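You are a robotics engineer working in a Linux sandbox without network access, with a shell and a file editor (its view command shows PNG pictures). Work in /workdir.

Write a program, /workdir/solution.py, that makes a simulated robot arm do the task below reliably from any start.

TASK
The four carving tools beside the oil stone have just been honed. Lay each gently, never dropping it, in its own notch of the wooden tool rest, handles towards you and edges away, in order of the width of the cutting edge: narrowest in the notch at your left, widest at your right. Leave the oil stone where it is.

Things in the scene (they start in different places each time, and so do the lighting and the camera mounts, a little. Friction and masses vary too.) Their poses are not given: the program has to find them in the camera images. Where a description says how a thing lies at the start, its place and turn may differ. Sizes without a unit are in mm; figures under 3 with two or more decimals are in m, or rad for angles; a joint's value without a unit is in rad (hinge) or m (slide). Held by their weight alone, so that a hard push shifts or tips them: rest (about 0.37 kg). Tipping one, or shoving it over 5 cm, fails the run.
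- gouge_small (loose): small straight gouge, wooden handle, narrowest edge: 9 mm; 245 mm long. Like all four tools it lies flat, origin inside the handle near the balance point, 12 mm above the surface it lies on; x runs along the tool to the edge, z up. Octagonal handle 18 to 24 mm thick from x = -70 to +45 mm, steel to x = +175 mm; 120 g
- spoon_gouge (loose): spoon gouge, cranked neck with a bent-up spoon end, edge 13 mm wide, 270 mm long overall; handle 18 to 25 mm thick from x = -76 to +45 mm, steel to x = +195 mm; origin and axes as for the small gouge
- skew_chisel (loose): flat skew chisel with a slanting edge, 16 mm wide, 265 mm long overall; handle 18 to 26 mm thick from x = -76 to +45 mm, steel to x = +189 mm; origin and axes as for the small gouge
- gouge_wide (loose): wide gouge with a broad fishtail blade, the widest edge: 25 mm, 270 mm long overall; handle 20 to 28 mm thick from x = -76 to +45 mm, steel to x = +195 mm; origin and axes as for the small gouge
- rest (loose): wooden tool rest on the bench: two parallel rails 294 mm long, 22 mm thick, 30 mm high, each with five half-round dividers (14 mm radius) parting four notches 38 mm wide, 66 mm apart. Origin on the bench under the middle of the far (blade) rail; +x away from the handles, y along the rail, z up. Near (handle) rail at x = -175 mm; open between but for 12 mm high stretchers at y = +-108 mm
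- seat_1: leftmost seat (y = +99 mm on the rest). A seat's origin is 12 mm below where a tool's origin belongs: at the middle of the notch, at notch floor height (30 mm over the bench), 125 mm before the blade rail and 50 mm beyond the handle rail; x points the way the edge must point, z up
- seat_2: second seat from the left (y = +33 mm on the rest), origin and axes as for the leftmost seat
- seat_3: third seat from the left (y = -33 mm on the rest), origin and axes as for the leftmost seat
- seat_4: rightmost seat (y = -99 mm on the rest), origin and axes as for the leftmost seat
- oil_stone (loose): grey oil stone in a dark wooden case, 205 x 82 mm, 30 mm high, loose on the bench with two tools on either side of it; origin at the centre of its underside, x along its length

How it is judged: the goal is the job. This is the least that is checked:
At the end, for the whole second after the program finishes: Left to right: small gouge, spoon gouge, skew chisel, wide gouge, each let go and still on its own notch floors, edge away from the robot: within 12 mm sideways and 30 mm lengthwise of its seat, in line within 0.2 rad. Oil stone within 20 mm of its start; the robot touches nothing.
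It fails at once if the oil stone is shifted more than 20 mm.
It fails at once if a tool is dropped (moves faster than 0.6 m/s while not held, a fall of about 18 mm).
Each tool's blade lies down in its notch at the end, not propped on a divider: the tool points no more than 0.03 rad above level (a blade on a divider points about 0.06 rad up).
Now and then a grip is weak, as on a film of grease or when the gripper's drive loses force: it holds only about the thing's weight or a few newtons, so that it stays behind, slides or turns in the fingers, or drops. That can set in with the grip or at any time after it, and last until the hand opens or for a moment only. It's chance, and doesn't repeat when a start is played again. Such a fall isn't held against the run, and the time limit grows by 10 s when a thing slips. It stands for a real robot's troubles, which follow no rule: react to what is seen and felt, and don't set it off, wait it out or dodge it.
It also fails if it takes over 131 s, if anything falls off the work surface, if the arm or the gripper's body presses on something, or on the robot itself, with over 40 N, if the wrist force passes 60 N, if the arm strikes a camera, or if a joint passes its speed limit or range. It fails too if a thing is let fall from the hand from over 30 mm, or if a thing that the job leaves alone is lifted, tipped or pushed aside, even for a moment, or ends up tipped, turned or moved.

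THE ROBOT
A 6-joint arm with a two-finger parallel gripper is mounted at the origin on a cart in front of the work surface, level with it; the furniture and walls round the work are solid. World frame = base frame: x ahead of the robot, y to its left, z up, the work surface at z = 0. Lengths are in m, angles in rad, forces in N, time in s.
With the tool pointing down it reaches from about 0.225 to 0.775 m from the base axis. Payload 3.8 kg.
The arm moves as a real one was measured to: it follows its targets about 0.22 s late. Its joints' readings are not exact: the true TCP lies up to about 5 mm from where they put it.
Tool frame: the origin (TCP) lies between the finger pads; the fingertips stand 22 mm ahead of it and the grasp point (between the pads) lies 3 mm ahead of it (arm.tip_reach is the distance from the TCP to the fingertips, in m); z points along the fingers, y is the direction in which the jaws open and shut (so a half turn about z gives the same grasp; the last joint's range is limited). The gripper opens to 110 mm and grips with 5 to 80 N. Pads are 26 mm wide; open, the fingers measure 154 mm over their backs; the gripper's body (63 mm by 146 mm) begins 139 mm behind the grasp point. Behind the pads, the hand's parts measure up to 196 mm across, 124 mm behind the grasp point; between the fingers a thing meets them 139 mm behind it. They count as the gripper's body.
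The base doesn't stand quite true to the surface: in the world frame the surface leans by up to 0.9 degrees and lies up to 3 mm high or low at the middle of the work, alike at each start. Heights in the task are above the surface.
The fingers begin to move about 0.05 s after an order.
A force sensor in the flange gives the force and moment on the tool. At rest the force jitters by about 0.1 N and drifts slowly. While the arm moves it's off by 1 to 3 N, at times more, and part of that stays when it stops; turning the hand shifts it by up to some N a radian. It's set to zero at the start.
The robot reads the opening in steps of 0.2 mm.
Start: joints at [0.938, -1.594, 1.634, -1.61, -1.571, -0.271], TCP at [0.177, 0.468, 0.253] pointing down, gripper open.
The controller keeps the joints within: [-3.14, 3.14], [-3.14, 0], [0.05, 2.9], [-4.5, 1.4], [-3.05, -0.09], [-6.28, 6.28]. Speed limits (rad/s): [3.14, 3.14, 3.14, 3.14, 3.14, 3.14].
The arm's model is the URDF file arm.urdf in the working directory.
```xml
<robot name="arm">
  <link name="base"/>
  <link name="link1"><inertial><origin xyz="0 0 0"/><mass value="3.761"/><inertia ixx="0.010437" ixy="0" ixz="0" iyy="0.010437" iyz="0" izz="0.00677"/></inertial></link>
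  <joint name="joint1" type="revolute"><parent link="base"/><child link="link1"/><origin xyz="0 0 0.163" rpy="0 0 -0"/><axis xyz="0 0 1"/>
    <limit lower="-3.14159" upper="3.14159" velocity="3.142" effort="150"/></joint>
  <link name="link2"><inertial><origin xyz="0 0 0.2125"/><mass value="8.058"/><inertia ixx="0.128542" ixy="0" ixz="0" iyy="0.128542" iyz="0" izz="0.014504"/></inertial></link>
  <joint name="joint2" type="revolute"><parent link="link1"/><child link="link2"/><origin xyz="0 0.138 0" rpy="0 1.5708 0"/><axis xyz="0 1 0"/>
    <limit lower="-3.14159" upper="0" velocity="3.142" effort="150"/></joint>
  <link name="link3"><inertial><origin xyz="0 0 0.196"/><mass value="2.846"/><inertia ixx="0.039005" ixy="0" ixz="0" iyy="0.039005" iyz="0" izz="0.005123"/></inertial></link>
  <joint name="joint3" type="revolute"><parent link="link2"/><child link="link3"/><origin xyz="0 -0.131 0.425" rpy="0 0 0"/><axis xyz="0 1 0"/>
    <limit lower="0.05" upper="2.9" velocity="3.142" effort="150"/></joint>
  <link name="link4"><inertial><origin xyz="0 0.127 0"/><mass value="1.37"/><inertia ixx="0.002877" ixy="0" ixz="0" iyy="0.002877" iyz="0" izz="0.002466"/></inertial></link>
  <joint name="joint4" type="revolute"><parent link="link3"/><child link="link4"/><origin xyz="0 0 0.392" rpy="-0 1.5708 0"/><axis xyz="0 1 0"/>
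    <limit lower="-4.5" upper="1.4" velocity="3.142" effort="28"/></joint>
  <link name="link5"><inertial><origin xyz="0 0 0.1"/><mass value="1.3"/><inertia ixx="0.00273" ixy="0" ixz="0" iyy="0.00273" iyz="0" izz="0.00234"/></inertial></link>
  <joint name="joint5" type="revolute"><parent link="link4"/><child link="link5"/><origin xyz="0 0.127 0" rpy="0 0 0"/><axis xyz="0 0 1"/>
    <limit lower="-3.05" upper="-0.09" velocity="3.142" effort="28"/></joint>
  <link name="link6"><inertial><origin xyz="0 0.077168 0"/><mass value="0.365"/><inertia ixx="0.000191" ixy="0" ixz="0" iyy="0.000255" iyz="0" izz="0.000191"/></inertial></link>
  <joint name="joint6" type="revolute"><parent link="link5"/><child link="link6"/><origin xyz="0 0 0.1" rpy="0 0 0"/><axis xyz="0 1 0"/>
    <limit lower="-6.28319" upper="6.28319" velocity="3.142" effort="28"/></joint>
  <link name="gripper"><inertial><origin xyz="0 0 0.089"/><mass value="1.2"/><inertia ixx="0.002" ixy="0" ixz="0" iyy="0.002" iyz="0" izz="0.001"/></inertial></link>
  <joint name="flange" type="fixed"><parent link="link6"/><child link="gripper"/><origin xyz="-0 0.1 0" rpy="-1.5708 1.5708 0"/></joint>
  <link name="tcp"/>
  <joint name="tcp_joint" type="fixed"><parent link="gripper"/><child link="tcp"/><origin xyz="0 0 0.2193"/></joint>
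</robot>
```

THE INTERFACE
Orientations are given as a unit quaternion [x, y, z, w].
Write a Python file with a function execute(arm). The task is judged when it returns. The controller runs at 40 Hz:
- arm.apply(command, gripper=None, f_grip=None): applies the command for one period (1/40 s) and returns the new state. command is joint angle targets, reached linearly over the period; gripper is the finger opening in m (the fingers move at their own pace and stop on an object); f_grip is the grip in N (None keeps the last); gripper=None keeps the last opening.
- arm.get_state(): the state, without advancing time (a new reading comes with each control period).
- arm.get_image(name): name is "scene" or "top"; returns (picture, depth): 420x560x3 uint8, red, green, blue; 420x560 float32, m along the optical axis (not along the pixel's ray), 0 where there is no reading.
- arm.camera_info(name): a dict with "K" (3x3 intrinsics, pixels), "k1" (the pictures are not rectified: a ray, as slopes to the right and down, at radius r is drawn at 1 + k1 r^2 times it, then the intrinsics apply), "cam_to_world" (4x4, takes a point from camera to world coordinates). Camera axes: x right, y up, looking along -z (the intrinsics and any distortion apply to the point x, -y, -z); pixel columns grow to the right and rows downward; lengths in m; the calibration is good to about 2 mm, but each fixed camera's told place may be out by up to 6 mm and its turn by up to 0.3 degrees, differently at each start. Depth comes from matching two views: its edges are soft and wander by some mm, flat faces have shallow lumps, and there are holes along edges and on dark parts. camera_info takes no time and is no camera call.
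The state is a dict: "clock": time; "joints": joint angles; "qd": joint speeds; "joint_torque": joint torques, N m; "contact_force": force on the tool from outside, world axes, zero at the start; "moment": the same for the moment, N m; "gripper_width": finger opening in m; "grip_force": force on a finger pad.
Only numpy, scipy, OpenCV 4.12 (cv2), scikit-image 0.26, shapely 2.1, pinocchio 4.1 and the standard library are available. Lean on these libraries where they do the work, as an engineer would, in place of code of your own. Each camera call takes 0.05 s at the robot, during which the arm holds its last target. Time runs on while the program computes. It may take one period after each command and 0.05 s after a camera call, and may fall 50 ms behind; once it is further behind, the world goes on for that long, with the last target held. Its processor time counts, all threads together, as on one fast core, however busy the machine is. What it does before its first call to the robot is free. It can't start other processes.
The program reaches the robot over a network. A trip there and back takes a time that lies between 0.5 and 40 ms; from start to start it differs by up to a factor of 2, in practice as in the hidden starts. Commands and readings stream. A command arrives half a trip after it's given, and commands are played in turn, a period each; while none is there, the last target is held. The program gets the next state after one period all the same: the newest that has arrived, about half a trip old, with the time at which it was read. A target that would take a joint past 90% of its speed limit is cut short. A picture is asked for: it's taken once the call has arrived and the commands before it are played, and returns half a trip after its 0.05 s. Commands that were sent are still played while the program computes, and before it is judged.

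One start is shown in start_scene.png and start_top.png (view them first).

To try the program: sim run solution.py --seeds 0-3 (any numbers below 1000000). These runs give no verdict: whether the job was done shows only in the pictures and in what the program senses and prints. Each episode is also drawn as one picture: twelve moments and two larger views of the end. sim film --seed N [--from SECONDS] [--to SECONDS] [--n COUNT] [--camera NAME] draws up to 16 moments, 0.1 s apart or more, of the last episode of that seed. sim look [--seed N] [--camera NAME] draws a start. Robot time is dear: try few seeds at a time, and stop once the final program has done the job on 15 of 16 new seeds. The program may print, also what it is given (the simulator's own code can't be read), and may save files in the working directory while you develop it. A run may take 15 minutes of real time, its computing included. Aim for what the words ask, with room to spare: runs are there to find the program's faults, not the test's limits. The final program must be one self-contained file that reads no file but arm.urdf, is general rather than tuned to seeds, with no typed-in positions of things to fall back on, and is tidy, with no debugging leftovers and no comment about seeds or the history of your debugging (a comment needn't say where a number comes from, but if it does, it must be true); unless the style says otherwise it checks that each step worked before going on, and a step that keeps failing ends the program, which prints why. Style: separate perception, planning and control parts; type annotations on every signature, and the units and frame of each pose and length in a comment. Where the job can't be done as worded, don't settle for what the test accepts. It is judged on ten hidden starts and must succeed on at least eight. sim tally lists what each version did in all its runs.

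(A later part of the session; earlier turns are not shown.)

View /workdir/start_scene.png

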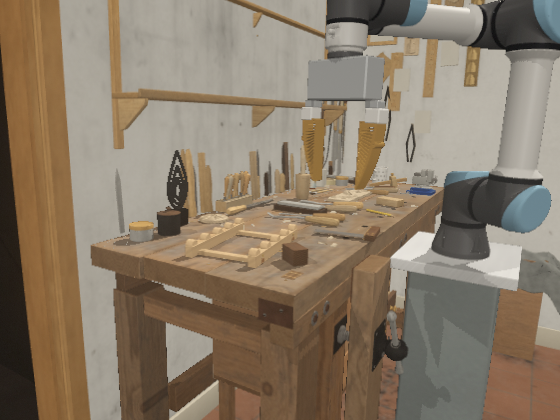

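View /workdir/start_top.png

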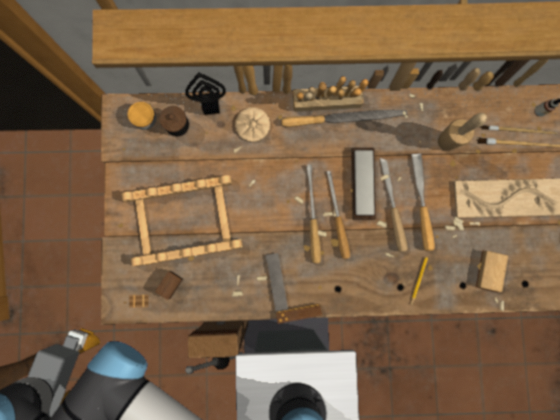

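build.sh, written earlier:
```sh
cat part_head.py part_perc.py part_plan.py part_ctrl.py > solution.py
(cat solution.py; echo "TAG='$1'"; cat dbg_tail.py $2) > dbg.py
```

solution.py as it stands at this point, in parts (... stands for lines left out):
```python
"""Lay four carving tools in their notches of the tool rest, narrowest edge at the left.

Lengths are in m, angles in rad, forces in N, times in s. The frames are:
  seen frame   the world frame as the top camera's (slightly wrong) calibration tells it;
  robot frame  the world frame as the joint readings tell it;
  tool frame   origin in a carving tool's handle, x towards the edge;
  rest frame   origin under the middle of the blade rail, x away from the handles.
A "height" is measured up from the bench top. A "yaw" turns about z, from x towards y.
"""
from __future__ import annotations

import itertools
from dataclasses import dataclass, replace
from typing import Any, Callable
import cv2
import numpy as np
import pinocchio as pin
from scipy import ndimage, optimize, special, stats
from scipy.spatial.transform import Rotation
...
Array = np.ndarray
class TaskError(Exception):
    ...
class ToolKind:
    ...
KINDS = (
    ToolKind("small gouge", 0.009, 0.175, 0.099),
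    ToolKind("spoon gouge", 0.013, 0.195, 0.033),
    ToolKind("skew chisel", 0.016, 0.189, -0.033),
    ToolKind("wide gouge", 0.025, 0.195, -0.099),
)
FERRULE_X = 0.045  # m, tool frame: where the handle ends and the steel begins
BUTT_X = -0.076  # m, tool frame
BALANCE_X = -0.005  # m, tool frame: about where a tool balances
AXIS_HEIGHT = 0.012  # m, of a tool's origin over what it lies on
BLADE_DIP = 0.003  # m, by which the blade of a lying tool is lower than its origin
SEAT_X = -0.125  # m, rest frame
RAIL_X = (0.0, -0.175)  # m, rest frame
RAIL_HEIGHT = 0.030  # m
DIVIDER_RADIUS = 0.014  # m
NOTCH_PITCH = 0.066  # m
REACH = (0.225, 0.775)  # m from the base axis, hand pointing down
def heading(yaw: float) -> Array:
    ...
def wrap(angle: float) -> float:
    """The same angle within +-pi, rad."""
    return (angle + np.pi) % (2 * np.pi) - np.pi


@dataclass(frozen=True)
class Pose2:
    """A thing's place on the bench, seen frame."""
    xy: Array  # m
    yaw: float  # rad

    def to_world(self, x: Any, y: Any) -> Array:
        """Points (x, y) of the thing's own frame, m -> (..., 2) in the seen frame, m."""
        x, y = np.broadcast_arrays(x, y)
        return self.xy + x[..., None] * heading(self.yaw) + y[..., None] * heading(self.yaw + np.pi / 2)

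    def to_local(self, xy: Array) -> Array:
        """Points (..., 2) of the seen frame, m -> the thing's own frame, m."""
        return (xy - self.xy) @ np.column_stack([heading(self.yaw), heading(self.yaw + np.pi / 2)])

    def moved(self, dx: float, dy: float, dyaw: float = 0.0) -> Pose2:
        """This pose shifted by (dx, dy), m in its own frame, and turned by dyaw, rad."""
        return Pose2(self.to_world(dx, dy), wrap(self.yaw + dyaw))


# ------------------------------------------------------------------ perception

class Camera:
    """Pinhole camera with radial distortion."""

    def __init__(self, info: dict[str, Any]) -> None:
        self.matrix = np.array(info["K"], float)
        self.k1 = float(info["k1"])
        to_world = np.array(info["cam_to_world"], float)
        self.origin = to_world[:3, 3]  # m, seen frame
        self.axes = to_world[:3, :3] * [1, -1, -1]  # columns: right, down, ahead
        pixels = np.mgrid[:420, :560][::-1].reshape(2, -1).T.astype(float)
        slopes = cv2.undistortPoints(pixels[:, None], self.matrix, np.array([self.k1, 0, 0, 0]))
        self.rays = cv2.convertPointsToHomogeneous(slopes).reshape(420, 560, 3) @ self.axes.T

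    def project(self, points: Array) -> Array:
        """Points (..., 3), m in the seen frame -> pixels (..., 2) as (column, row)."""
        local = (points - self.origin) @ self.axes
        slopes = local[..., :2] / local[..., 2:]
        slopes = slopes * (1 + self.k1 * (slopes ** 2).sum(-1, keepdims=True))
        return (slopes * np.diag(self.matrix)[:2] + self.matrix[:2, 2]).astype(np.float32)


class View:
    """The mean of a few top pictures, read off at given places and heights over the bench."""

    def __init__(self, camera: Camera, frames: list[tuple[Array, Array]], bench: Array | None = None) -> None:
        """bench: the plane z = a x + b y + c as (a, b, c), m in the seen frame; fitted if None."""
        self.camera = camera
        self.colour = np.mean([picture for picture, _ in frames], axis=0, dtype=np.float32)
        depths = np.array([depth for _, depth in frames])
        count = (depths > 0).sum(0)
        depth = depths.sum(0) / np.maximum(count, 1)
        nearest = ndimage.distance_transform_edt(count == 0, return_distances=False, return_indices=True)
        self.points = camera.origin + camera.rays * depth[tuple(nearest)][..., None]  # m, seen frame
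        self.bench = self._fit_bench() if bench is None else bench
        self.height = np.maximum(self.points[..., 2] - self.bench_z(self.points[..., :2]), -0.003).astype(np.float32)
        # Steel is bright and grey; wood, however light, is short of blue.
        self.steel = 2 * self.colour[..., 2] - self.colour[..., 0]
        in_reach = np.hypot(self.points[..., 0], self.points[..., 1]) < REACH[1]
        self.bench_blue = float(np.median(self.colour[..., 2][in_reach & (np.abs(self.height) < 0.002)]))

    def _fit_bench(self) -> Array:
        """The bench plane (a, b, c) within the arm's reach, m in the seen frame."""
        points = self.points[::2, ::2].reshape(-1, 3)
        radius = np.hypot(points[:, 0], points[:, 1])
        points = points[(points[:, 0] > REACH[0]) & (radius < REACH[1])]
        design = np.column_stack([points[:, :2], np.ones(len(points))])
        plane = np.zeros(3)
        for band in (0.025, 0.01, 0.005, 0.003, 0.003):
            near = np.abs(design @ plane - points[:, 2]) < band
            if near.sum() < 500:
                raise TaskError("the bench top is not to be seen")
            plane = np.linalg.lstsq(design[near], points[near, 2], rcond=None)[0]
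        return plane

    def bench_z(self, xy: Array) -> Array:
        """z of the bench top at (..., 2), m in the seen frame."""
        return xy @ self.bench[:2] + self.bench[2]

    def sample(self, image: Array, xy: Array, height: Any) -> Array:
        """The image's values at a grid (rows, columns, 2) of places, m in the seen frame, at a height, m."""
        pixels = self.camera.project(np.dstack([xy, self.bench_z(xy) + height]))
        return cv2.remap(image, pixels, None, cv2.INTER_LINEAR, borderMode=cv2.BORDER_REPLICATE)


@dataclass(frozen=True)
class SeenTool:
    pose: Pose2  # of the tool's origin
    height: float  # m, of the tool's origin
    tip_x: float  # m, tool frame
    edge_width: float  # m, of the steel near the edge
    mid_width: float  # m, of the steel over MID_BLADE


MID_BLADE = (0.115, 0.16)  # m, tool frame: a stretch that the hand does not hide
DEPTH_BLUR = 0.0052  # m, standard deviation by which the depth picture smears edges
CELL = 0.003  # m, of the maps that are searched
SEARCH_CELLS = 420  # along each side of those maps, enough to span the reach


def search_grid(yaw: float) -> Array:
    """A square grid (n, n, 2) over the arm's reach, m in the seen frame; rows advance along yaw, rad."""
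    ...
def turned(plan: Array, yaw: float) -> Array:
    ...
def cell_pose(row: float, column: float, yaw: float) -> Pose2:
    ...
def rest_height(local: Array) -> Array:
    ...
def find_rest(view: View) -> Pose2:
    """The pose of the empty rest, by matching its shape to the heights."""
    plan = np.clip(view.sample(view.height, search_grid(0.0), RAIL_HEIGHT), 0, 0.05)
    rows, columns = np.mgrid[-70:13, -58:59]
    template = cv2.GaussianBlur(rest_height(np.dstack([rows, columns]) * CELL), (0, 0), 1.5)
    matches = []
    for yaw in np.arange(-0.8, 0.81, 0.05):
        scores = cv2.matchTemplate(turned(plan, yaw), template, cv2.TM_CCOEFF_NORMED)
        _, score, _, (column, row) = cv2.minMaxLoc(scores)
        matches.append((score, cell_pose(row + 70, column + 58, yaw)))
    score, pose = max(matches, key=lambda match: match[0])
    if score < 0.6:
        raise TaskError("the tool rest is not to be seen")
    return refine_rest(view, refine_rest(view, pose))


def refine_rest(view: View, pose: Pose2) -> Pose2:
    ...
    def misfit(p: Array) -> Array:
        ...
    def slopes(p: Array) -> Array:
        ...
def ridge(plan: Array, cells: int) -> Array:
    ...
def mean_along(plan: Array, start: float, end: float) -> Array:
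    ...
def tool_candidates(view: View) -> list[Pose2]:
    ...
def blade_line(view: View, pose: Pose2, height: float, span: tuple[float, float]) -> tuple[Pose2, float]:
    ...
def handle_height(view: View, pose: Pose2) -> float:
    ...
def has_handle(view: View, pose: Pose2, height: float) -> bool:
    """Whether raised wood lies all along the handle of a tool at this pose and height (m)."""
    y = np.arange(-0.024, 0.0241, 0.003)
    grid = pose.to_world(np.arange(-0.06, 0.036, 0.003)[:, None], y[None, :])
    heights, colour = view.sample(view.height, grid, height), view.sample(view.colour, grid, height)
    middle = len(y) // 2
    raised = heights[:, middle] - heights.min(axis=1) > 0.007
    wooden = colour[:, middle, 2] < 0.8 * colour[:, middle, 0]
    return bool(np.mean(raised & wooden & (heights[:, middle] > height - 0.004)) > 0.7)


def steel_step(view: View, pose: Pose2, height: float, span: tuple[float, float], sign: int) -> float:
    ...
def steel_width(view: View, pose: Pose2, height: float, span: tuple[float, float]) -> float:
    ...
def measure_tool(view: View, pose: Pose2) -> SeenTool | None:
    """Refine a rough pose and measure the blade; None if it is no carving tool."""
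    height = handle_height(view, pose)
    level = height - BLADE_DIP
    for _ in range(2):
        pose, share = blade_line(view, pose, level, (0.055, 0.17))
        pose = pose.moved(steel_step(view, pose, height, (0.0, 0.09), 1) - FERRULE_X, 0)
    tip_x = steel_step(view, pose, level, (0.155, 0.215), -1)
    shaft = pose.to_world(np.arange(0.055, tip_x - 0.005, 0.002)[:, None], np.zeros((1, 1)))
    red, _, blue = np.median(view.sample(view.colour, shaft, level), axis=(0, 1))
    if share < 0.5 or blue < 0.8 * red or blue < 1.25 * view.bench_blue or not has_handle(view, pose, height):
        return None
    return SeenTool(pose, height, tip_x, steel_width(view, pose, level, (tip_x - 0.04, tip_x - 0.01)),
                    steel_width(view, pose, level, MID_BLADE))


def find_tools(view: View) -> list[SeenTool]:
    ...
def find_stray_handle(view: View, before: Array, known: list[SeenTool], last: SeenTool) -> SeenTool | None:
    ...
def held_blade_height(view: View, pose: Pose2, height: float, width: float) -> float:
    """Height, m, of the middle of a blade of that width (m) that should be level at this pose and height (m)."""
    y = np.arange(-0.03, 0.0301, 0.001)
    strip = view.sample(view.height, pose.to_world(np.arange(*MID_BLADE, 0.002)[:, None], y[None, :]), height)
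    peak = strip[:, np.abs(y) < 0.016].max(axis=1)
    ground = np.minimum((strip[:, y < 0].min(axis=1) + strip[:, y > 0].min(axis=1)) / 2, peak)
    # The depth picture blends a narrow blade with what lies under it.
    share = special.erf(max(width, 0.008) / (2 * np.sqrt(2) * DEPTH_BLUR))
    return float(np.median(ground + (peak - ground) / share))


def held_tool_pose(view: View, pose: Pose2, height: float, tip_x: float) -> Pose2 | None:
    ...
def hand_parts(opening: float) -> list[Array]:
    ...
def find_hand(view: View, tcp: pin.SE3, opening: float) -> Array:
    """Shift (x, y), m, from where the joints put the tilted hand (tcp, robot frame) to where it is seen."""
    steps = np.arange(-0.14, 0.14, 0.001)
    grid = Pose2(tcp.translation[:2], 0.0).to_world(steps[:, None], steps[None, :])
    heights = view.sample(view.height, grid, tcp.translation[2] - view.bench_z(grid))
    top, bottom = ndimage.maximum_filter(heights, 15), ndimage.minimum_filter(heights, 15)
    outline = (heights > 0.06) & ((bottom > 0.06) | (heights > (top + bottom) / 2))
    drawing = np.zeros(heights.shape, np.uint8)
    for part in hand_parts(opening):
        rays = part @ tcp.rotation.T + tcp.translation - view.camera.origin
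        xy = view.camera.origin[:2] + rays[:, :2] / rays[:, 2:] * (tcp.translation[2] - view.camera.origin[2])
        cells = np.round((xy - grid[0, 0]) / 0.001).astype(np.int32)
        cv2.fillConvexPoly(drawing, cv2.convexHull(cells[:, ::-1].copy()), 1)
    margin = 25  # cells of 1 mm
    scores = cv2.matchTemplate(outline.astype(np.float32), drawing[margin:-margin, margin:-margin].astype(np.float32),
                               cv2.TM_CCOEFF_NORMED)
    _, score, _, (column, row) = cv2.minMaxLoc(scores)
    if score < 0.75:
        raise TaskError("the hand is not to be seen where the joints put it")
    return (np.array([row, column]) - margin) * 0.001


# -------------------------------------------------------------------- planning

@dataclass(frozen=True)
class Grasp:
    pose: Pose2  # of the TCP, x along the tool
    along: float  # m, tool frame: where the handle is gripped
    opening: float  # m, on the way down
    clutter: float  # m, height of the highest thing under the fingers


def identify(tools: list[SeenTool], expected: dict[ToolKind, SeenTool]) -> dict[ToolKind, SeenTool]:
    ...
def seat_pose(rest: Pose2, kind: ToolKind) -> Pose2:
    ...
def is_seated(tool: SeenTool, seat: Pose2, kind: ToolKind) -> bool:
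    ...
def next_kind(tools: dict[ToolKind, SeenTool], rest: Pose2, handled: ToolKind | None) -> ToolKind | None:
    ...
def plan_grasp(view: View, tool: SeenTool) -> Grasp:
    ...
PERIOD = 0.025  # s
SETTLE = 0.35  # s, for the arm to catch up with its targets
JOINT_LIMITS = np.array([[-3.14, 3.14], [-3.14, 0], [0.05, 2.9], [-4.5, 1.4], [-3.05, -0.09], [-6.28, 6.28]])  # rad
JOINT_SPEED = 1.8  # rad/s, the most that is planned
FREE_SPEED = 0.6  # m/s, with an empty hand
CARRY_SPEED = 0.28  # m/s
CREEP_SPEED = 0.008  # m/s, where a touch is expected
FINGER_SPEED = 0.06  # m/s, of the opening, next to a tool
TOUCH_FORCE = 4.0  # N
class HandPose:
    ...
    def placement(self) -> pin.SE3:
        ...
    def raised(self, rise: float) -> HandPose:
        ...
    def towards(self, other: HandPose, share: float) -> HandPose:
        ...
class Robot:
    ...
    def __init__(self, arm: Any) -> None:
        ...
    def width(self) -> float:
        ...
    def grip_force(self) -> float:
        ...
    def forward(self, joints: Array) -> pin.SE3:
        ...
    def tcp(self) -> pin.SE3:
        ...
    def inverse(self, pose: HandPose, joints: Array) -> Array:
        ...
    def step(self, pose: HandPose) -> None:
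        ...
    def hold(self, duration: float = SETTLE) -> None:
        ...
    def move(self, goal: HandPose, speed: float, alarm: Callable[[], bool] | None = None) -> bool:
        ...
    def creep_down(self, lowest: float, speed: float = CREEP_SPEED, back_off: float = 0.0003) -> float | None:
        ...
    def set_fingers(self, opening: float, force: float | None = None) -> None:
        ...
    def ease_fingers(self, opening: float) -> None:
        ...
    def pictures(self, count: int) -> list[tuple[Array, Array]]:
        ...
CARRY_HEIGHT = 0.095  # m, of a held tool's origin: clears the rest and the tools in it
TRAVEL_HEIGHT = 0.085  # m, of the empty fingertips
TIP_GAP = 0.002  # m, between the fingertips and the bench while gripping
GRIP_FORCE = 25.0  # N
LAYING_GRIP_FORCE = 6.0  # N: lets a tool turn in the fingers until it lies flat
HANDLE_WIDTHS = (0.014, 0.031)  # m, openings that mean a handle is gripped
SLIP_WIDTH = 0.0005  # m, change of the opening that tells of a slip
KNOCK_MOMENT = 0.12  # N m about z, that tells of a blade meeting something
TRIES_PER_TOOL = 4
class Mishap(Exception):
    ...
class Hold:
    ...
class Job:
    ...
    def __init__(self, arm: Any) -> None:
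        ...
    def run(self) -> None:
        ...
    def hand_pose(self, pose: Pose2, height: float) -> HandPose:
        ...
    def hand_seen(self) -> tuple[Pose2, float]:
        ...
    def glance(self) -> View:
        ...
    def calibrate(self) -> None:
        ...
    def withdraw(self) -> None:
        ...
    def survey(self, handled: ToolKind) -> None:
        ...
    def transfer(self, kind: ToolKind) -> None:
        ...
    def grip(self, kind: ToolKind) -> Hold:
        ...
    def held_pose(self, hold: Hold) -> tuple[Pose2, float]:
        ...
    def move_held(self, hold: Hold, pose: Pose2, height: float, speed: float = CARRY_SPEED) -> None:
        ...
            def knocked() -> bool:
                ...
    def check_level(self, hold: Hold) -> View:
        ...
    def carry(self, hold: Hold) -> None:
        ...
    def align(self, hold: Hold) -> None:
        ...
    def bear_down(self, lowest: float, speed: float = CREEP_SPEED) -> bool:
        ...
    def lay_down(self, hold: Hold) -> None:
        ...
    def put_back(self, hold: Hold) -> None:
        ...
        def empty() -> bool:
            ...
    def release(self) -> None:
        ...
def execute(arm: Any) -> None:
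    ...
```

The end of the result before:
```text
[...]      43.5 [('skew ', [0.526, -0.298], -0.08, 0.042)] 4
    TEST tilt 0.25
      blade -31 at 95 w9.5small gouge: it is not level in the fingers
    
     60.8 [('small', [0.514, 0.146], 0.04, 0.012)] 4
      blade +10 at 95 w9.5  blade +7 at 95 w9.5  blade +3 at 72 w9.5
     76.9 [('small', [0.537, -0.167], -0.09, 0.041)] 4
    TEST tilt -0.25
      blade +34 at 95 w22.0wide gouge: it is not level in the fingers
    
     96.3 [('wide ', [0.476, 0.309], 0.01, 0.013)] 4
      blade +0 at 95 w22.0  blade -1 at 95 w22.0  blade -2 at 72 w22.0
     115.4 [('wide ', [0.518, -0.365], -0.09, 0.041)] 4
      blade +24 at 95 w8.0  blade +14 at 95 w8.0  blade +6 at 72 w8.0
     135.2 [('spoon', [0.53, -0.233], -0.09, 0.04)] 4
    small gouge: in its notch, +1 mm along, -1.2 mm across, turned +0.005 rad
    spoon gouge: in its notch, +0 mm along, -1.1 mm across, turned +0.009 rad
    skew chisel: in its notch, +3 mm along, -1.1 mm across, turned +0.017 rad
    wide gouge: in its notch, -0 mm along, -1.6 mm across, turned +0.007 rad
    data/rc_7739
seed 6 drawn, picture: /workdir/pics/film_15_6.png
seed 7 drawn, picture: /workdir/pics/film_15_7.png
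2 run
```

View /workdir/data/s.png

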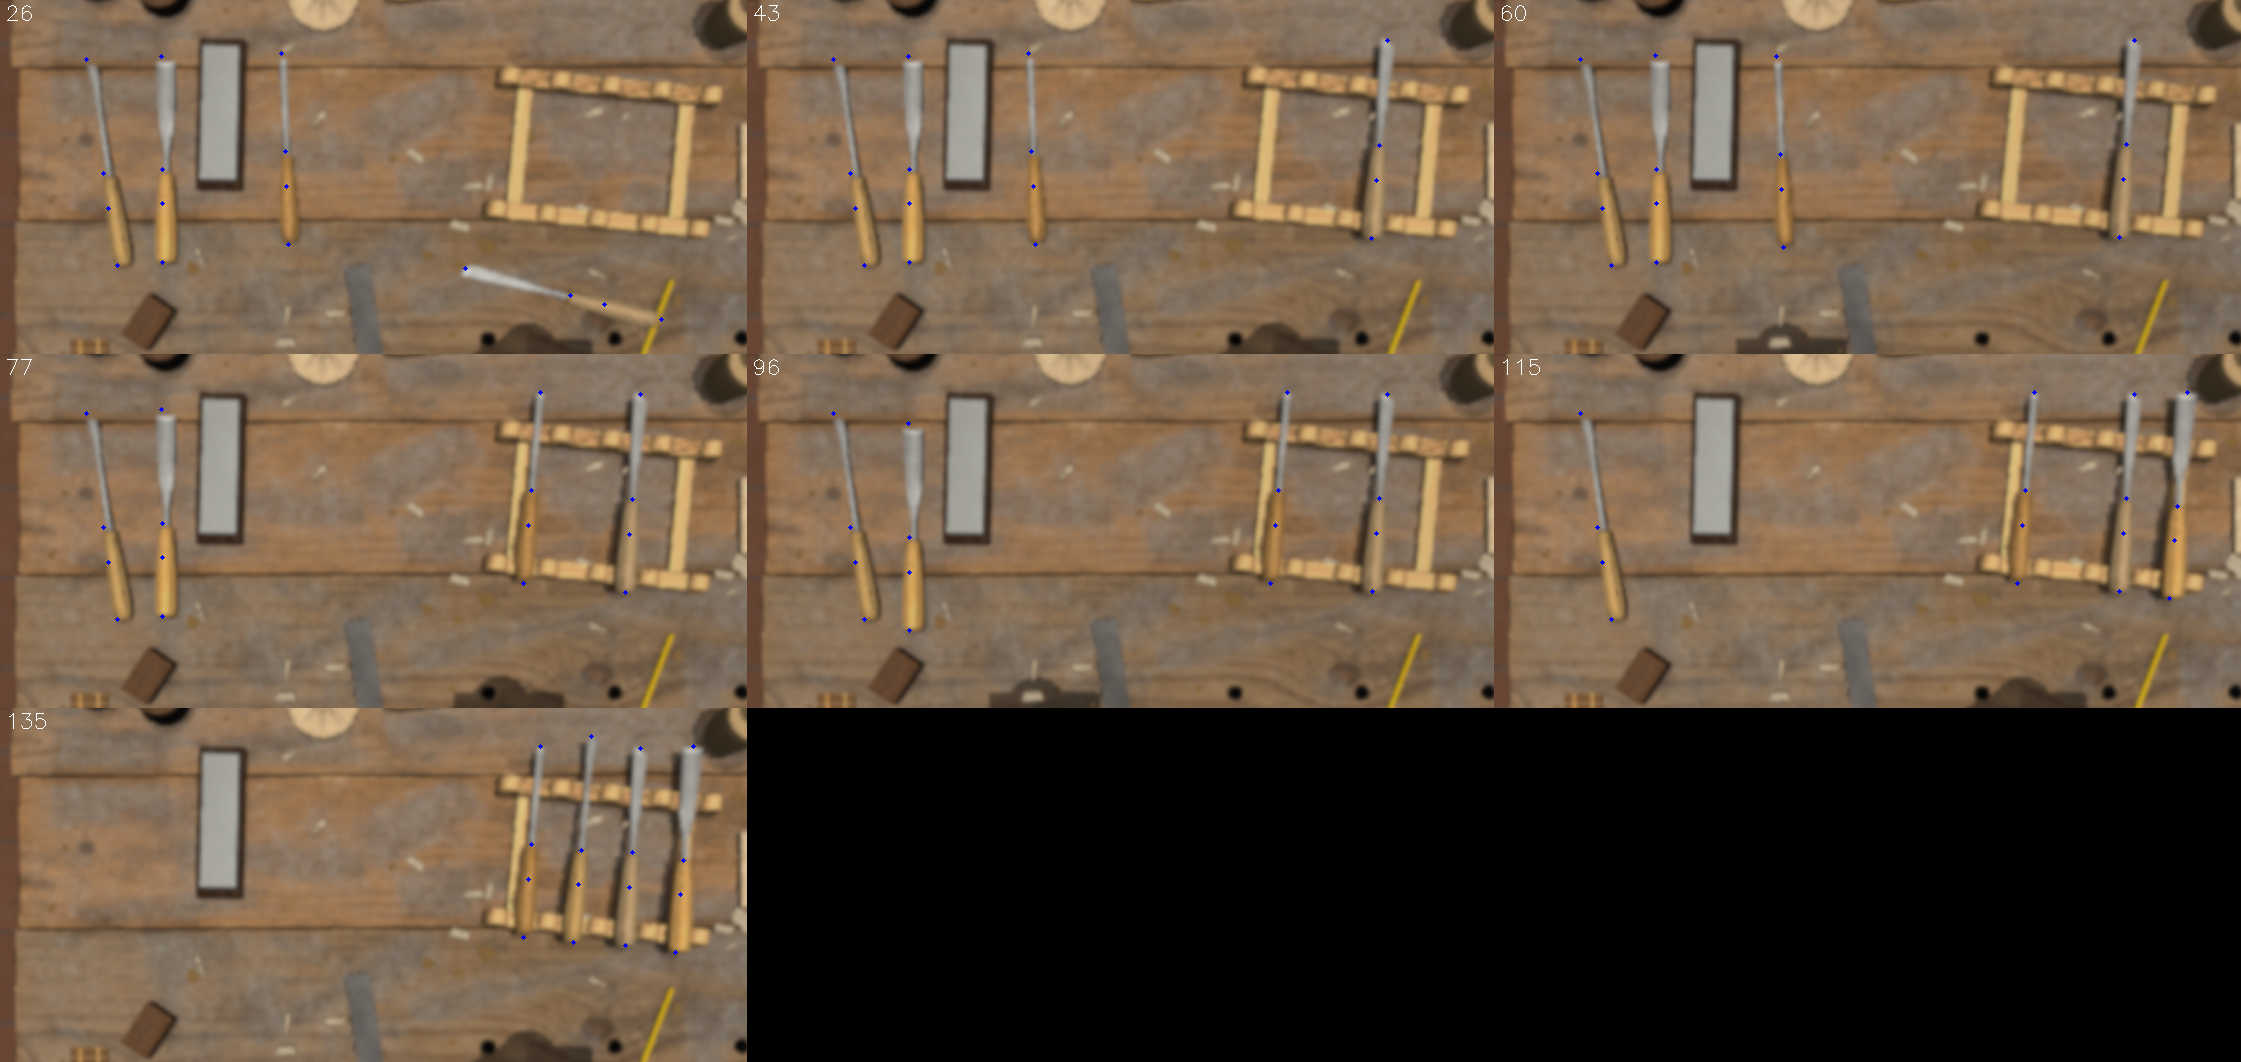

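```bash
cd /workdir; sed -i 's/max(width, 0.008)/max(width, 0.010)/' part_perc.py; sh build.sh d; sed -n '/^class Job/,$p' solution.py; awk 'length>120' solution.py; cat > t5.py <<'E'
import pickle,sys,glob,numpy as np,v
import solution as S
from solution import *
for f in v.fs:
    d=pickle.load(open(f,'rb'));vw=View(Camera(d['top_info']),d['top'][:4]);T=find_tools(vw);print(len(T),len(identify(T,{})),end=' | ')
print()
for d in sys.argv[1:]:
    log,info=pickle.load(open(d+'/log.pkl','rb'));cam=Camera(info);fs=sorted(glob.glob(d+'/i*.pkl'))
    v0=View(cam,pickle.load(open(fs[0],'rb')));r=find_rest(v0)
    for f in fs:
        k=int(f[-9:-4]);l=log[k-1]
        if 'survey' in l[4]:
            vw=View(cam,pickle.load(open(f,'rb')),v0.bench);T=find_tools(vw);r2=refine_rest(vw,r)
            q=[]
            for t in T:
                sh=t.pose.to_world(np.arange(0.055,t.tip_x-.005,.002)[:,None],np.zeros((1,1)));R,_,B=np.median(vw.sample(vw.colour,sh,t.height),axis=(0,1))
                q.append((B/R,B/vw.bench_blue,blade_line(vw,t.pose,t.height-.003,(.055,.17))[1]))
            print(d,len(T),(r.to_local(r2.xy)*1000).round(1),round(r2.yaw-r.yaw,3),np.min(q,0).round(2))
E
python3 t5.py data/r*_*
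```

```text
class Job:
    """Look, move one tool, and look again, until all four are seen in their notches."""

    def __init__(self, arm: Any) -> None:
        self.robot = Robot(arm)
        self.tip_reach: float = arm.tip_reach  # m
        self.camera = Camera(arm.camera_info("top"))
        self.view = View(self.camera, self.robot.pictures(5))
        self.lowest_heights = self.view.height  # m, per pixel, over all surveys
        self.rest = find_rest(self.view)
        self.tools = identify(find_tools(self.view), {})
        if len(self.tools) < len(KINDS):
            raise TaskError(f"only {len(self.tools)} of the four tools are to be seen")
        self.first_seen = dict(self.tools)
        self.in_sight = dict(self.tools)  # the tools that the last survey showed
        self.shift = np.zeros(2)  # m, seen frame minus robot frame
        self.z_shift: float | None = None  # m, robot frame minus seen frame; known after a touch of the bench

    def run(self) -> None:
        self.calibrate()
        tries = dict.fromkeys(KINDS, 0)
        kind = None
        while (kind := next_kind(self.in_sight, self.rest, kind)) is not None:
            if tries[kind] == TRIES_PER_TOOL:
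                raise TaskError(f"the {kind.name} is not in its notch after {TRIES_PER_TOOL} tries")
            tries[kind] += 1
            try:
                self.transfer(kind)
            except Mishap as mishap:
                print(f"{kind.name}: {mishap}")
            self.withdraw()
            self.survey(kind)
        for kind, tool in self.tools.items():
            along, across = 1000 * seat_pose(self.rest, kind).to_local(tool.pose.xy)
            print(f"{kind.name}: in its notch, {along:+.0f} mm along, {across:+.1f} mm across, "
                  f"turned {wrap(tool.pose.yaw - self.rest.yaw):+.3f} rad")

    def hand_pose(self, pose: Pose2, height: float) -> HandPose:
        """The robot-frame pose that puts the TCP at a seen pose and a height (m)."""
        z = self.view.bench_z(pose.xy) + (self.z_shift or 0.0) + height
        return HandPose(np.r_[pose.xy - self.shift, z], pose.yaw)

    def hand_seen(self) -> tuple[Pose2, float]:
        """The seen pose and the height (m) of the TCP's present target."""
        target = self.robot.target
        pose = Pose2(target.position[:2] + self.shift, target.yaw)
        return pose, target.position[2] - self.hand_pose(pose, 0.0).position[2]

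    def glance(self) -> View:
        """A quick look from the top camera."""
        return View(self.camera, self.robot.pictures(2), self.view.bench)

    def calibrate(self) -> None:
        """Show the camera the fingers, over the tools' handles, to learn the shift between the frames."""
        middle = np.mean([tool.pose.xy for tool in self.tools.values()], axis=0)
        self.robot.set_fingers(0.052, GRIP_FORCE)
        self.robot.move(replace(self.hand_pose(Pose2(middle, 0.0), 0.11), tilt=0.65), FREE_SPEED)
        self.shift = find_hand(self.glance(), self.robot.tcp(), self.robot.width)

    def withdraw(self) -> None:
        """Raise the empty hand and draw it back out of the camera's way."""
        pose, height = self.hand_seen()
        clear = TRAVEL_HEIGHT + self.tip_reach
        if height < clear:
            self.robot.move(self.hand_pose(pose, clear), CARRY_SPEED)
        aside = np.clip(pose.xy[1], -0.2, 0.12)
        self.robot.move(self.hand_pose(Pose2(np.array([REACH[0] + 0.05, aside]), 0.0), clear + 0.02), FREE_SPEED)

    def survey(self, handled: ToolKind) -> None:
        """Find the rest and the tools anew, after one of them was handled."""
        for _ in range(3):
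            self.view = View(self.camera, self.robot.pictures(4), self.view.bench)
            found = identify(find_tools(self.view), self.tools)
            for kind in sorted(set(KINDS) - set(found), key=lambda other: other != handled):
                others = [found.get(other, self.tools[other]) for other in KINDS if other != kind]
                stray = find_stray_handle(self.view, self.lowest_heights, others, self.tools[kind])
                if stray:
                    found[kind] = stray
            missing = set(KINDS) - set(found)
            # A fallen tool may hide another, which will show again once that is picked up.
            if not missing or (handled in found and next_kind(found, self.rest, handled)):
                break
        else:
            raise TaskError(f"the {missing.pop().name} is nowhere to be seen")
        self.tools.update(found)
        self.in_sight = found
        self.lowest_heights = np.minimum(self.lowest_heights, self.view.height)
        # The fit to the empty rest is the better one, so it is kept unless the rest has moved.
        rest = refine_rest(self.view, self.rest)
        if np.linalg.norm(rest.xy - self.rest.xy) > 0.004 or abs(rest.yaw - self.rest.yaw) > 0.02:
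            self.rest = refine_rest(self.view, rest)

    def transfer(self, kind: ToolKind) -> None:
        """Take one tool to its notch. After a mishap it is laid back on the bench, if it is still held."""
        hold = self.grip(kind)
        try:
            self.carry(hold)
            self.align(hold)
            self.lay_down(hold)
        except Mishap:
            self.put_back(hold)
            raise
        finally:
            self.tools[kind] = replace(self.tools[kind], pose=self.held_pose(hold)[0])
        self.release()

    def grip(self, kind: ToolKind) -> Hold:
        """Lower the fingers round a tool's handle and close them."""
        robot, tool = self.robot, self.tools[kind]
        grasp = plan_grasp(self.view, tool)
        robot.set_fingers(grasp.opening, GRIP_FORCE)
        robot.move(self.hand_pose(grasp.pose, TRAVEL_HEIGHT + self.tip_reach), FREE_SPEED)
        doubt = 0.016 if self.z_shift is None else 0.007  # m, about the bench's z
        on_bench = tool.height < AXIS_HEIGHT + 0.007
        floor = 0.0 if on_bench else tool.height - AXIS_HEIGHT
        robot.move(self.hand_pose(grasp.pose, max(floor, grasp.clutter) + doubt + self.tip_reach), CARRY_SPEED / 2)
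        expected = self.hand_pose(grasp.pose, floor + self.tip_reach).position[2]
        touch = robot.creep_down(expected - doubt * on_bench, back_off=TIP_GAP)
        if touch is not None and touch > expected + doubt + 0.003:
            raise Mishap("the fingers landed on something")
        if touch is not None and on_bench and (self.z_shift is None or abs(touch - expected) < 0.003):
            self.z_shift = (self.z_shift or 0.0) + touch - expected
        for _ in range(2):
            robot.ease_fingers(0.0)
            if HANDLE_WIDTHS[0] < robot.width < HANDLE_WIDTHS[1] and robot.grip_force > GRIP_FORCE / 2:
                return Hold(kind, grasp.along, self.hand_seen()[1] - floor - AXIS_HEIGHT)
            print(f"{kind.name}: poor grip, {1000 * robot.width:.1f} mm wide at {robot.grip_force:.1f} N")
            robot.ease_fingers(grasp.opening)
        raise Mishap("the fingers get no hold of the handle")

    def held_pose(self, hold: Hold) -> tuple[Pose2, float]:
        """The seen pose and the height (m) that the held tool's origin should have."""
        pose, height = self.hand_seen()
        return pose.moved(-hold.along, 0.0), height - hold.drop

    def move_held(self, hold: Hold, pose: Pose2, height: float, speed: float = CARRY_SPEED) -> None:
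        """Take the held tool's origin to a seen pose and a height (m); stop and look if the grip changes."""
        robot = self.robot
        goal = self.hand_pose(pose.moved(hold.along, 0.0), height + hold.drop)
        for _ in range(3):
            width, twist = robot.width, robot.state["moment"][2]
            if width < HANDLE_WIDTHS[0]:
                raise Mishap("it slipped out of the fingers")

            def knocked() -> bool:
                return abs(robot.state["moment"][2] - twist) > KNOCK_MOMENT

            if robot.move(goal, speed, lambda: abs(robot.width - width) > SLIP_WIDTH or knocked()):
                return
            print(f"{hold.kind.name}: the grip changed, to {1000 * robot.width:.1f} mm at {robot.grip_force:.1f} N")
            if knocked():
                raise Mishap("it knocked against something")
            self.check_level(hold)
        raise Mishap("it keeps slipping")

    def check_level(self, hold: Hold) -> View:
        """Look that the tool is still held and has not turned in the fingers."""
        view = self.glance()
        if self.robot.width < HANDLE_WIDTHS[0]:
            raise Mishap("it slipped out of the fingers")
        pose, height = self.held_pose(hold)
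        blade = held_blade_height(view, pose, height, self.tools[hold.kind].mid_width)
        if not -0.02 < blade - (height - BLADE_DIP) < 0.03:
            raise Mishap("it is not level in the fingers")
        return view

    def carry(self, hold: Hold) -> None:
        """Lift the gripped tool and take it over its notch."""
        seat = seat_pose(self.rest, hold.kind)
        pose, height = self.held_pose(hold)
        self.move_held(hold, pose, max(CARRY_HEIGHT, height + 0.04), CARRY_SPEED / 2)
        if abs(pose.yaw) > 0.6:  # the arm would hide the blade
            self.move_held(hold, Pose2(pose.xy, seat.yaw), CARRY_HEIGHT)
        self.check_level(hold)
        self.move_held(hold, seat, CARRY_HEIGHT)

    def align(self, hold: Hold) -> None:
        """Move the tool until its blade is seen in line with its notch."""
        seat = seat_pose(self.rest, hold.kind)
        for _ in range(5):
            view = self.check_level(hold)
            pose, height = self.held_pose(hold)
            seen = held_tool_pose(view, pose, height, self.first_seen[hold.kind].tip_x)
            if seen is None:
                raise Mishap("its blade is not to be seen over the notch")
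            along, across = seen.to_local(seat.xy)
            turn = wrap(seat.yaw - seen.yaw)
            if abs(along) < 0.005 and abs(across) < 0.002 and abs(across - SEAT_X * turn) < 0.002:
                return
            self.move_held(hold, pose.moved(along, across, turn), RAIL_HEIGHT + AXIS_HEIGHT + 0.03)
        raise Mishap("it would not line up with the notch")

    def bear_down(self, lowest: float, speed: float = CREEP_SPEED) -> bool:
        """Lower the held tool, at most to TCP z = lowest (m, robot frame); whether something bears it.

        Once one end is down the grip is eased, so that the tool turns until the other end is down too.
        """
        if self.robot.creep_down(lowest, speed) is None:
            return False
        self.robot.set_fingers(0.0, LAYING_GRIP_FORCE)
        self.robot.creep_down(lowest, speed)
        return True

    def lay_down(self, hold: Hold) -> None:
        """Lower the aligned tool until the rails bear it."""
        pose, _ = self.held_pose(hold)
        self.move_held(hold, pose, RAIL_HEIGHT + AXIS_HEIGHT + 0.007, CARRY_SPEED / 3)
        if not self.bear_down(self.robot.target.position[2] - 0.02):
            print(f"{hold.kind.name}: the rails were not felt, though the hand went below their level")

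    def put_back(self, hold: Hold) -> None:
        """Lay a badly held tool where it first lay, on the open bench, and let go."""
        robot = self.robot
        place = self.first_seen[hold.kind].pose.moved(hold.along, 0.0)

        def empty() -> bool:
            return robot.width < 0.002

        here, _ = self.hand_seen()
        if not empty() and np.linalg.norm(here.xy - place.xy) > 0.015:
            clear = CARRY_HEIGHT + hold.drop + 0.03
            if robot.move(self.hand_pose(here, clear), CARRY_SPEED / 2, empty):
                robot.move(self.hand_pose(place, clear), CARRY_SPEED, empty)
        if not empty():
            bench = self.hand_pose(place, self.tip_reach + TIP_GAP).position[2]
            self.bear_down(bench + 0.008, 3 * CREEP_SPEED)
            self.bear_down(bench - 0.004)
        self.release()

    def release(self) -> None:
        """Open the fingers just clear of the handle."""
        opening = max(self.robot.width, HANDLE_WIDTHS[0]) + 0.02
        self.robot.ease_fingers(opening)
        if self.robot.width < opening - 0.005:
            raise TaskError("the fingers will not open")


def execute(arm: Any) -> None:
    try:
        Job(arm).run()
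    except TaskError as error:
        print(f"Stopped: {error}")
            joints = joints + np.linalg.solve(pin.computeFrameJacobian(self.model, self.data, joints, self.frame), error)
4 4 | 4 4 | 4 4 | 4 4 | 4 4 | 4 4 | 4 4 | 4 4 | 
data/ra_6078 4 [0.4 0.1] -0.0 [0.93 1.59 1.  ]
data/ra_6078 4 [ 0.2 -0. ] -0.004 [0.93 1.61 1.  ]
data/ra_6078 4 [ 0.4 -0.3] -0.003 [0.93 1.56 1.  ]
data/ra_6078 4 [ 0.1 -0.3] -0.003 [0.92 1.55 1.  ]
data/ra_6125 4 [0.3 0.4] 0.002 [0.9  1.59 1.  ]
data/ra_6125 4 [0.1 0.5] 0.001 [0.9 1.6 1. ]
data/ra_6125 4 [0.2 0.3] 0.002 [0.82 1.6  1.  ]
data/ra_6125 4 [-0.2  0.9] 0.002 [0.83 1.6  1.  ]
data/ra_6125 4 [-0.1  1.2] 0.004 [0.83 1.59 1.  ]
data/rb_6667 3 [-0.  -0.1] -0.0 [0.9  1.57 1.  ]
data/rb_6667 4 [-0. -0.] 0.001 [0.9  1.58 1.  ]
data/rb_6667 4 [-0.3 -0.3] -0.003 [0.9  1.58 1.  ]
data/rb_6667 4 [-0.1 -0.4] -0.002 [0.9  1.48 1.  ]
data/rb_6667 4 [-0.4 -0. ] 0.001 [0.89 1.49 1.  ]
data/rb_6714 3 [-0.1 -0.2] -0.005 [0.85 1.62 1.  ]
data/rb_6714 4 [-0.2 -0. ] -0.002 [0.84 1.6  1.  ]
data/rb_6714 4 [-0.2 -0.6] -0.003 [0.84 1.54 1.  ]
data/rb_6714 3 [-0.6 -0.9] -0.002 [0.85 1.58 0.88]
data/rb_6714 4 [ 0.4 -1.7] 0.003 [0.84 1.6  1.  ]
data/rb_6714 4 [ 0.2 -1.6] 0.0 [0.84 1.6  1.  ]
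data/rc_7739 4 [-0.3  0.1] 0.005 [0.92 1.62 1.  ]
data/rc_7739 4 [-0.3  0.2] 0.003 [0.92 1.63 1.  ]
data/rc_7739 4 [-0.2  0.2] 0.001 [0.92 1.63 1.  ]
data/rc_7739 4 [-0.4 -0.5] 0.0 [0.92 1.61 1.  ]
data/rc_7739 4 [-0.6  0.1] 0.001 [0.92 1.62 1.  ]
data/rc_7739 4 [-0.6 -0.4] 0.003 [0.92 1.6  1.  ]
data/rc_7739 4 [-0.6 -0.5] 0.0 [0.91 1.57 1.  ]
```

```bash
cd /workdir; python3 - <<'E'
def sub(s,a,b):
    assert s.count(a)==1,(a,s.count(a)); return s.replace(a,b)
s=open('part_perc.py').read()
s=sub(s,"self.bench_blue = float(np.median(self.colour[..., 2][in_reach & (np.abs(self.height) < 0.002)]))",
"# Colour as a multiple of the bench's, which takes out the strength and tint of the light.\n        self.tone = self.colour / np.median(self.colour[in_reach & (np.abs(self.height) < 0.002)], axis=0)")
s=sub(s,"view.sample(view.colour, shaft, level)","view.sample(view.tone, shaft, level)")
s=sub(s,"blue < 0.8 * red or blue < 1.25 * view.bench_blue","blue < STEEL_TINT * red or blue < 1.2")
s=sub(s,"heights, colour = view.sample(view.height, grid, height), view.sample(view.colour, grid, height)","heights, tone = view.sample(view.height, grid, height), view.sample(view.tone, grid, height)")
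s=sub(s,"colour[:, middle, 2] < 0.8 * colour[:, middle, 0]","tone[:, middle, 2] < STEEL_TINT * tone[:, middle, 0]")
s=sub(s,"DEPTH_BLUR = ","STEEL_TINT = 1.2  # blue tone over red tone: steel lies above this, the wooden handles below\nDEPTH_BLUR = ")
s=sub(s,"The pose of the empty rest,","The pose of the rest,")
s=sub(s,"score < 0.6:","score < 0.5:")
open('part_perc.py','w').write(s)
s=open('part_ctrl.py').read()
s=sub(s,"""            joints = joints + np.linalg.solve(pin.computeFrameJacobian(self.model, self.data, joints, self.frame), error)
""","""            jacobian = pin.computeFrameJacobian(self.model, self.data, joints, self.frame)
            joints = joints + np.linalg.solve(jacobian, error)
""")
s=sub(s,"rest = refine_rest(self.view, self.rest)","rest = find_rest(self.view)")
s=sub(s,"self.rest = refine_rest(self.view, rest)","self.rest = rest")
s=sub(s,"    def run(self) -> None:\n",'    def run(self) -> None:\n        """Do the whole job; raises TaskError if a step keeps failing."""\n')
s=sub(s,"def execute(arm: Any) -> None:\n",'def execute(arm: Any) -> None:\n    """Do the job, or print why it cannot be finished."""\n')
s=sub(s,"self.rest = find_rest(self.view)\n        self.tools = identify(find_tools(self.view), {})","self.rest = find_rest(self.view)  # seen frame\n        self.tools = identify(find_tools(self.view), {})  # each tool as last known")
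s=sub(s,"self.first_seen = dict(self.tools)","self.first_seen = dict(self.tools)  # each tool as it lay at the start")
open('part_ctrl.py','w').write(s)
s=open('part_perc.py').read()
s=sub(s,"    pose: Pose2  # of the tool's origin","    pose: Pose2  # of the tool's origin, seen frame")
open('part_perc.py','w').write(s)
s=open('part_plan.py').read()
s=sub(s,"# of the TCP, x along the tool","# of the TCP, seen frame, x along the tool")
open('part_plan.py','w').write(s)
h=open('part_head.py').read()
h=sub(h,'A "height" is','A Pose2 is always in the seen frame and a HandPose in the robot frame.\nA "height" is')
open('part_head.py','w').write(h)
E
sh build.sh d
cat > t5.py <<'E'
import pickle,sys,glob,numpy as np,v
src=open('solution.py').read().replace("    if score < 0.5:","    print(f'score {score:.2f}',end=' ')\n    if score < 0.5:").replace("    if score < 0.75:","    print(f'hand {score:.2f}')\n    if score < 0.75:")
import types;S=types.ModuleType('S');sys.modules['S']=S;exec(src,S.__dict__);globals().update({k:x for k,x in S.__dict__.items() if k[0]!='_'})
m=pin.buildModelFromUrdf('arm.urdf');D=m.createData();F=m.getFrameId('tcp')
def fk(q):pin.framesForwardKinematics(m,D,np.array(q));return D.oMf[F].copy()
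def st(vw,T):
    q=[]
    for t in T:
        f=lambda a,b:np.median(vw.sample(vw.tone,t.pose.to_world(np.arange(a,b,.002)[:,None],np.zeros((1,1))),t.height),axis=(0,1))
        R,_,B=f(.055,t.tip_x-.005);r,_,b=f(-.06,.035);q.append((B/R,B,-b/r))
    return np.min(q,0).round(2)
for f in v.fs:
    d=pickle.load(open(f,'rb'));vw=View(Camera(d['top_info']),d['top'][:4]);T=find_tools(vw);print(len(T),len(identify(T,{})),st(vw,T))
for d in sys.argv[1:]:
    log,info=pickle.load(open(d+'/log.pkl','rb'));cam=Camera(info);fs=sorted(glob.glob(d+'/i*.pkl'))
    v0=View(cam,pickle.load(open(fs[0],'rb')));r=find_rest(v0)
    for f in fs:
        k=int(f[-9:-4]);l=log[k-1]
        if 'calibrate' in l[4]: find_hand(View(cam,pickle.load(open(f,'rb')),v0.bench),fk(l[3]['joints']),l[3]['gripper_width'])
        if 'survey' in l[4]:
            vw=View(cam,pickle.load(open(f,'rb')),v0.bench);T=find_tools(vw);r2=find_rest(vw)
            print(d,len(T),(r.to_local(r2.xy)*1000).round(1),round(r2.yaw-r.yaw,3),st(vw,T))
E
python3 t5.py data/r*_*
```

```text
4 4 [ 1.41  1.62 -0.93]
4 4 [ 1.39  1.57 -0.91]
4 4 [ 1.38  1.58 -0.91]
4 4 [ 1.39  1.6  -0.92]
4 4 [ 1.4   1.57 -0.92]
4 4 [ 1.4   1.6  -0.93]
4 4 [ 1.39  1.58 -0.92]
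4 4 [ 1.41  1.61 -0.92]
score 0.96 hand 0.92
score 0.82 data/ra_6078 4 [0.4 0.3] 0.0 [ 1.39  1.59 -0.92]
score 0.77 data/ra_6078 4 [0.2 0.1] -0.004 [ 1.4   1.61 -0.93]
score 0.69 data/ra_6078 4 [ 0.4 -0.4] -0.004 [ 1.39  1.56 -0.93]
score 1.00 data/ra_6078 4 [-422.4  581.1] -0.083 [ 1.38  1.55 -0.92]
score 0.97 hand 0.93
score 0.97 data/ra_6125 4 [0.3 0.5] 0.002 [ 1.4   1.59 -0.91]
score 0.97 data/ra_6125 4 [-480.1   53.1] 0.161 [ 1.4   1.6  -0.91]
score 0.97 data/ra_6125 4 [-535.2   57.4] 0.206 [ 1.29  1.6  -0.91]
score 0.97 data/ra_6125 4 [-452.5   80.2] 0.211 [ 1.29  1.6  -0.92]
score 0.97 data/ra_6125 4 [-437.1   76. ] 0.247 [ 1.3   1.59 -0.92]
score 0.96 hand 0.92
score 0.96 data/rb_6667 3 [-0.  -0.2] -0.0 [ 1.4   1.57 -0.92]
score 0.97 data/rb_6667 4 [-526.2  110. ] 0.253 [ 1.41  1.58 -0.92]
score 0.97 data/rb_6667 4 [-494.4  118.8] 0.304 [ 1.41  1.58 -0.93]
score 0.60 data/rb_6667 4 [-0.1 -0.4] -0.003 [ 1.41  1.48 -0.92]
score 0.97 data/rb_6667 4 [-518.   105.5] 0.242 [ 1.39  1.49 -0.92]
score 0.94 hand 0.93
score 0.94 data/rb_6714 3 [-0.  -0.1] -0.005 [ 1.43  1.62 -0.94]
score 0.85 data/rb_6714 4 [-0.2 -0.2] -0.002 [ 1.4   1.6  -0.93]
score 0.73 data/rb_6714 4 [-0.2 -0.7] -0.004 [ 1.38  1.54 -0.93]
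score 0.63 data/rb_6714 3 [-0.6 -1.1] -0.002 [ 1.39  1.58 -0.93]
score 0.97 data/rb_6714 4 [-587.9  564.7] 0.124 [ 1.38  1.6  -0.92]
score 0.69 data/rb_6714 4 [-601.6  567.8] 0.175 [ 1.38  1.6  -0.92]
score 0.97 hand 0.92
score 0.96 data/rc_7739 4 [-0.3  0.1] 0.005 [ 1.41  1.62 -0.92]
score 0.79 data/rc_7739 4 [-0.3  0.2] 0.003 [ 1.42  1.63 -0.92]
score 0.79 data/rc_7739 4 [-0.3  0.3] 0.001 [ 1.43  1.63 -0.93]
score 0.72 data/rc_7739 4 [-0.5 -0.6] 0.0 [ 1.42  1.61 -0.92]
score 0.72 data/rc_7739 4 [-0.6  0. ] 0.001 [ 1.42  1.62 -0.93]
score 0.94 data/rc_7739 4 [-499.8  674.6] 0.003 [ 1.41  1.6  -0.92]
score 0.62 data/rc_7739 4 [-0.6 -0.6] 0.001 [ 1.4   1.57 -0.92]
```

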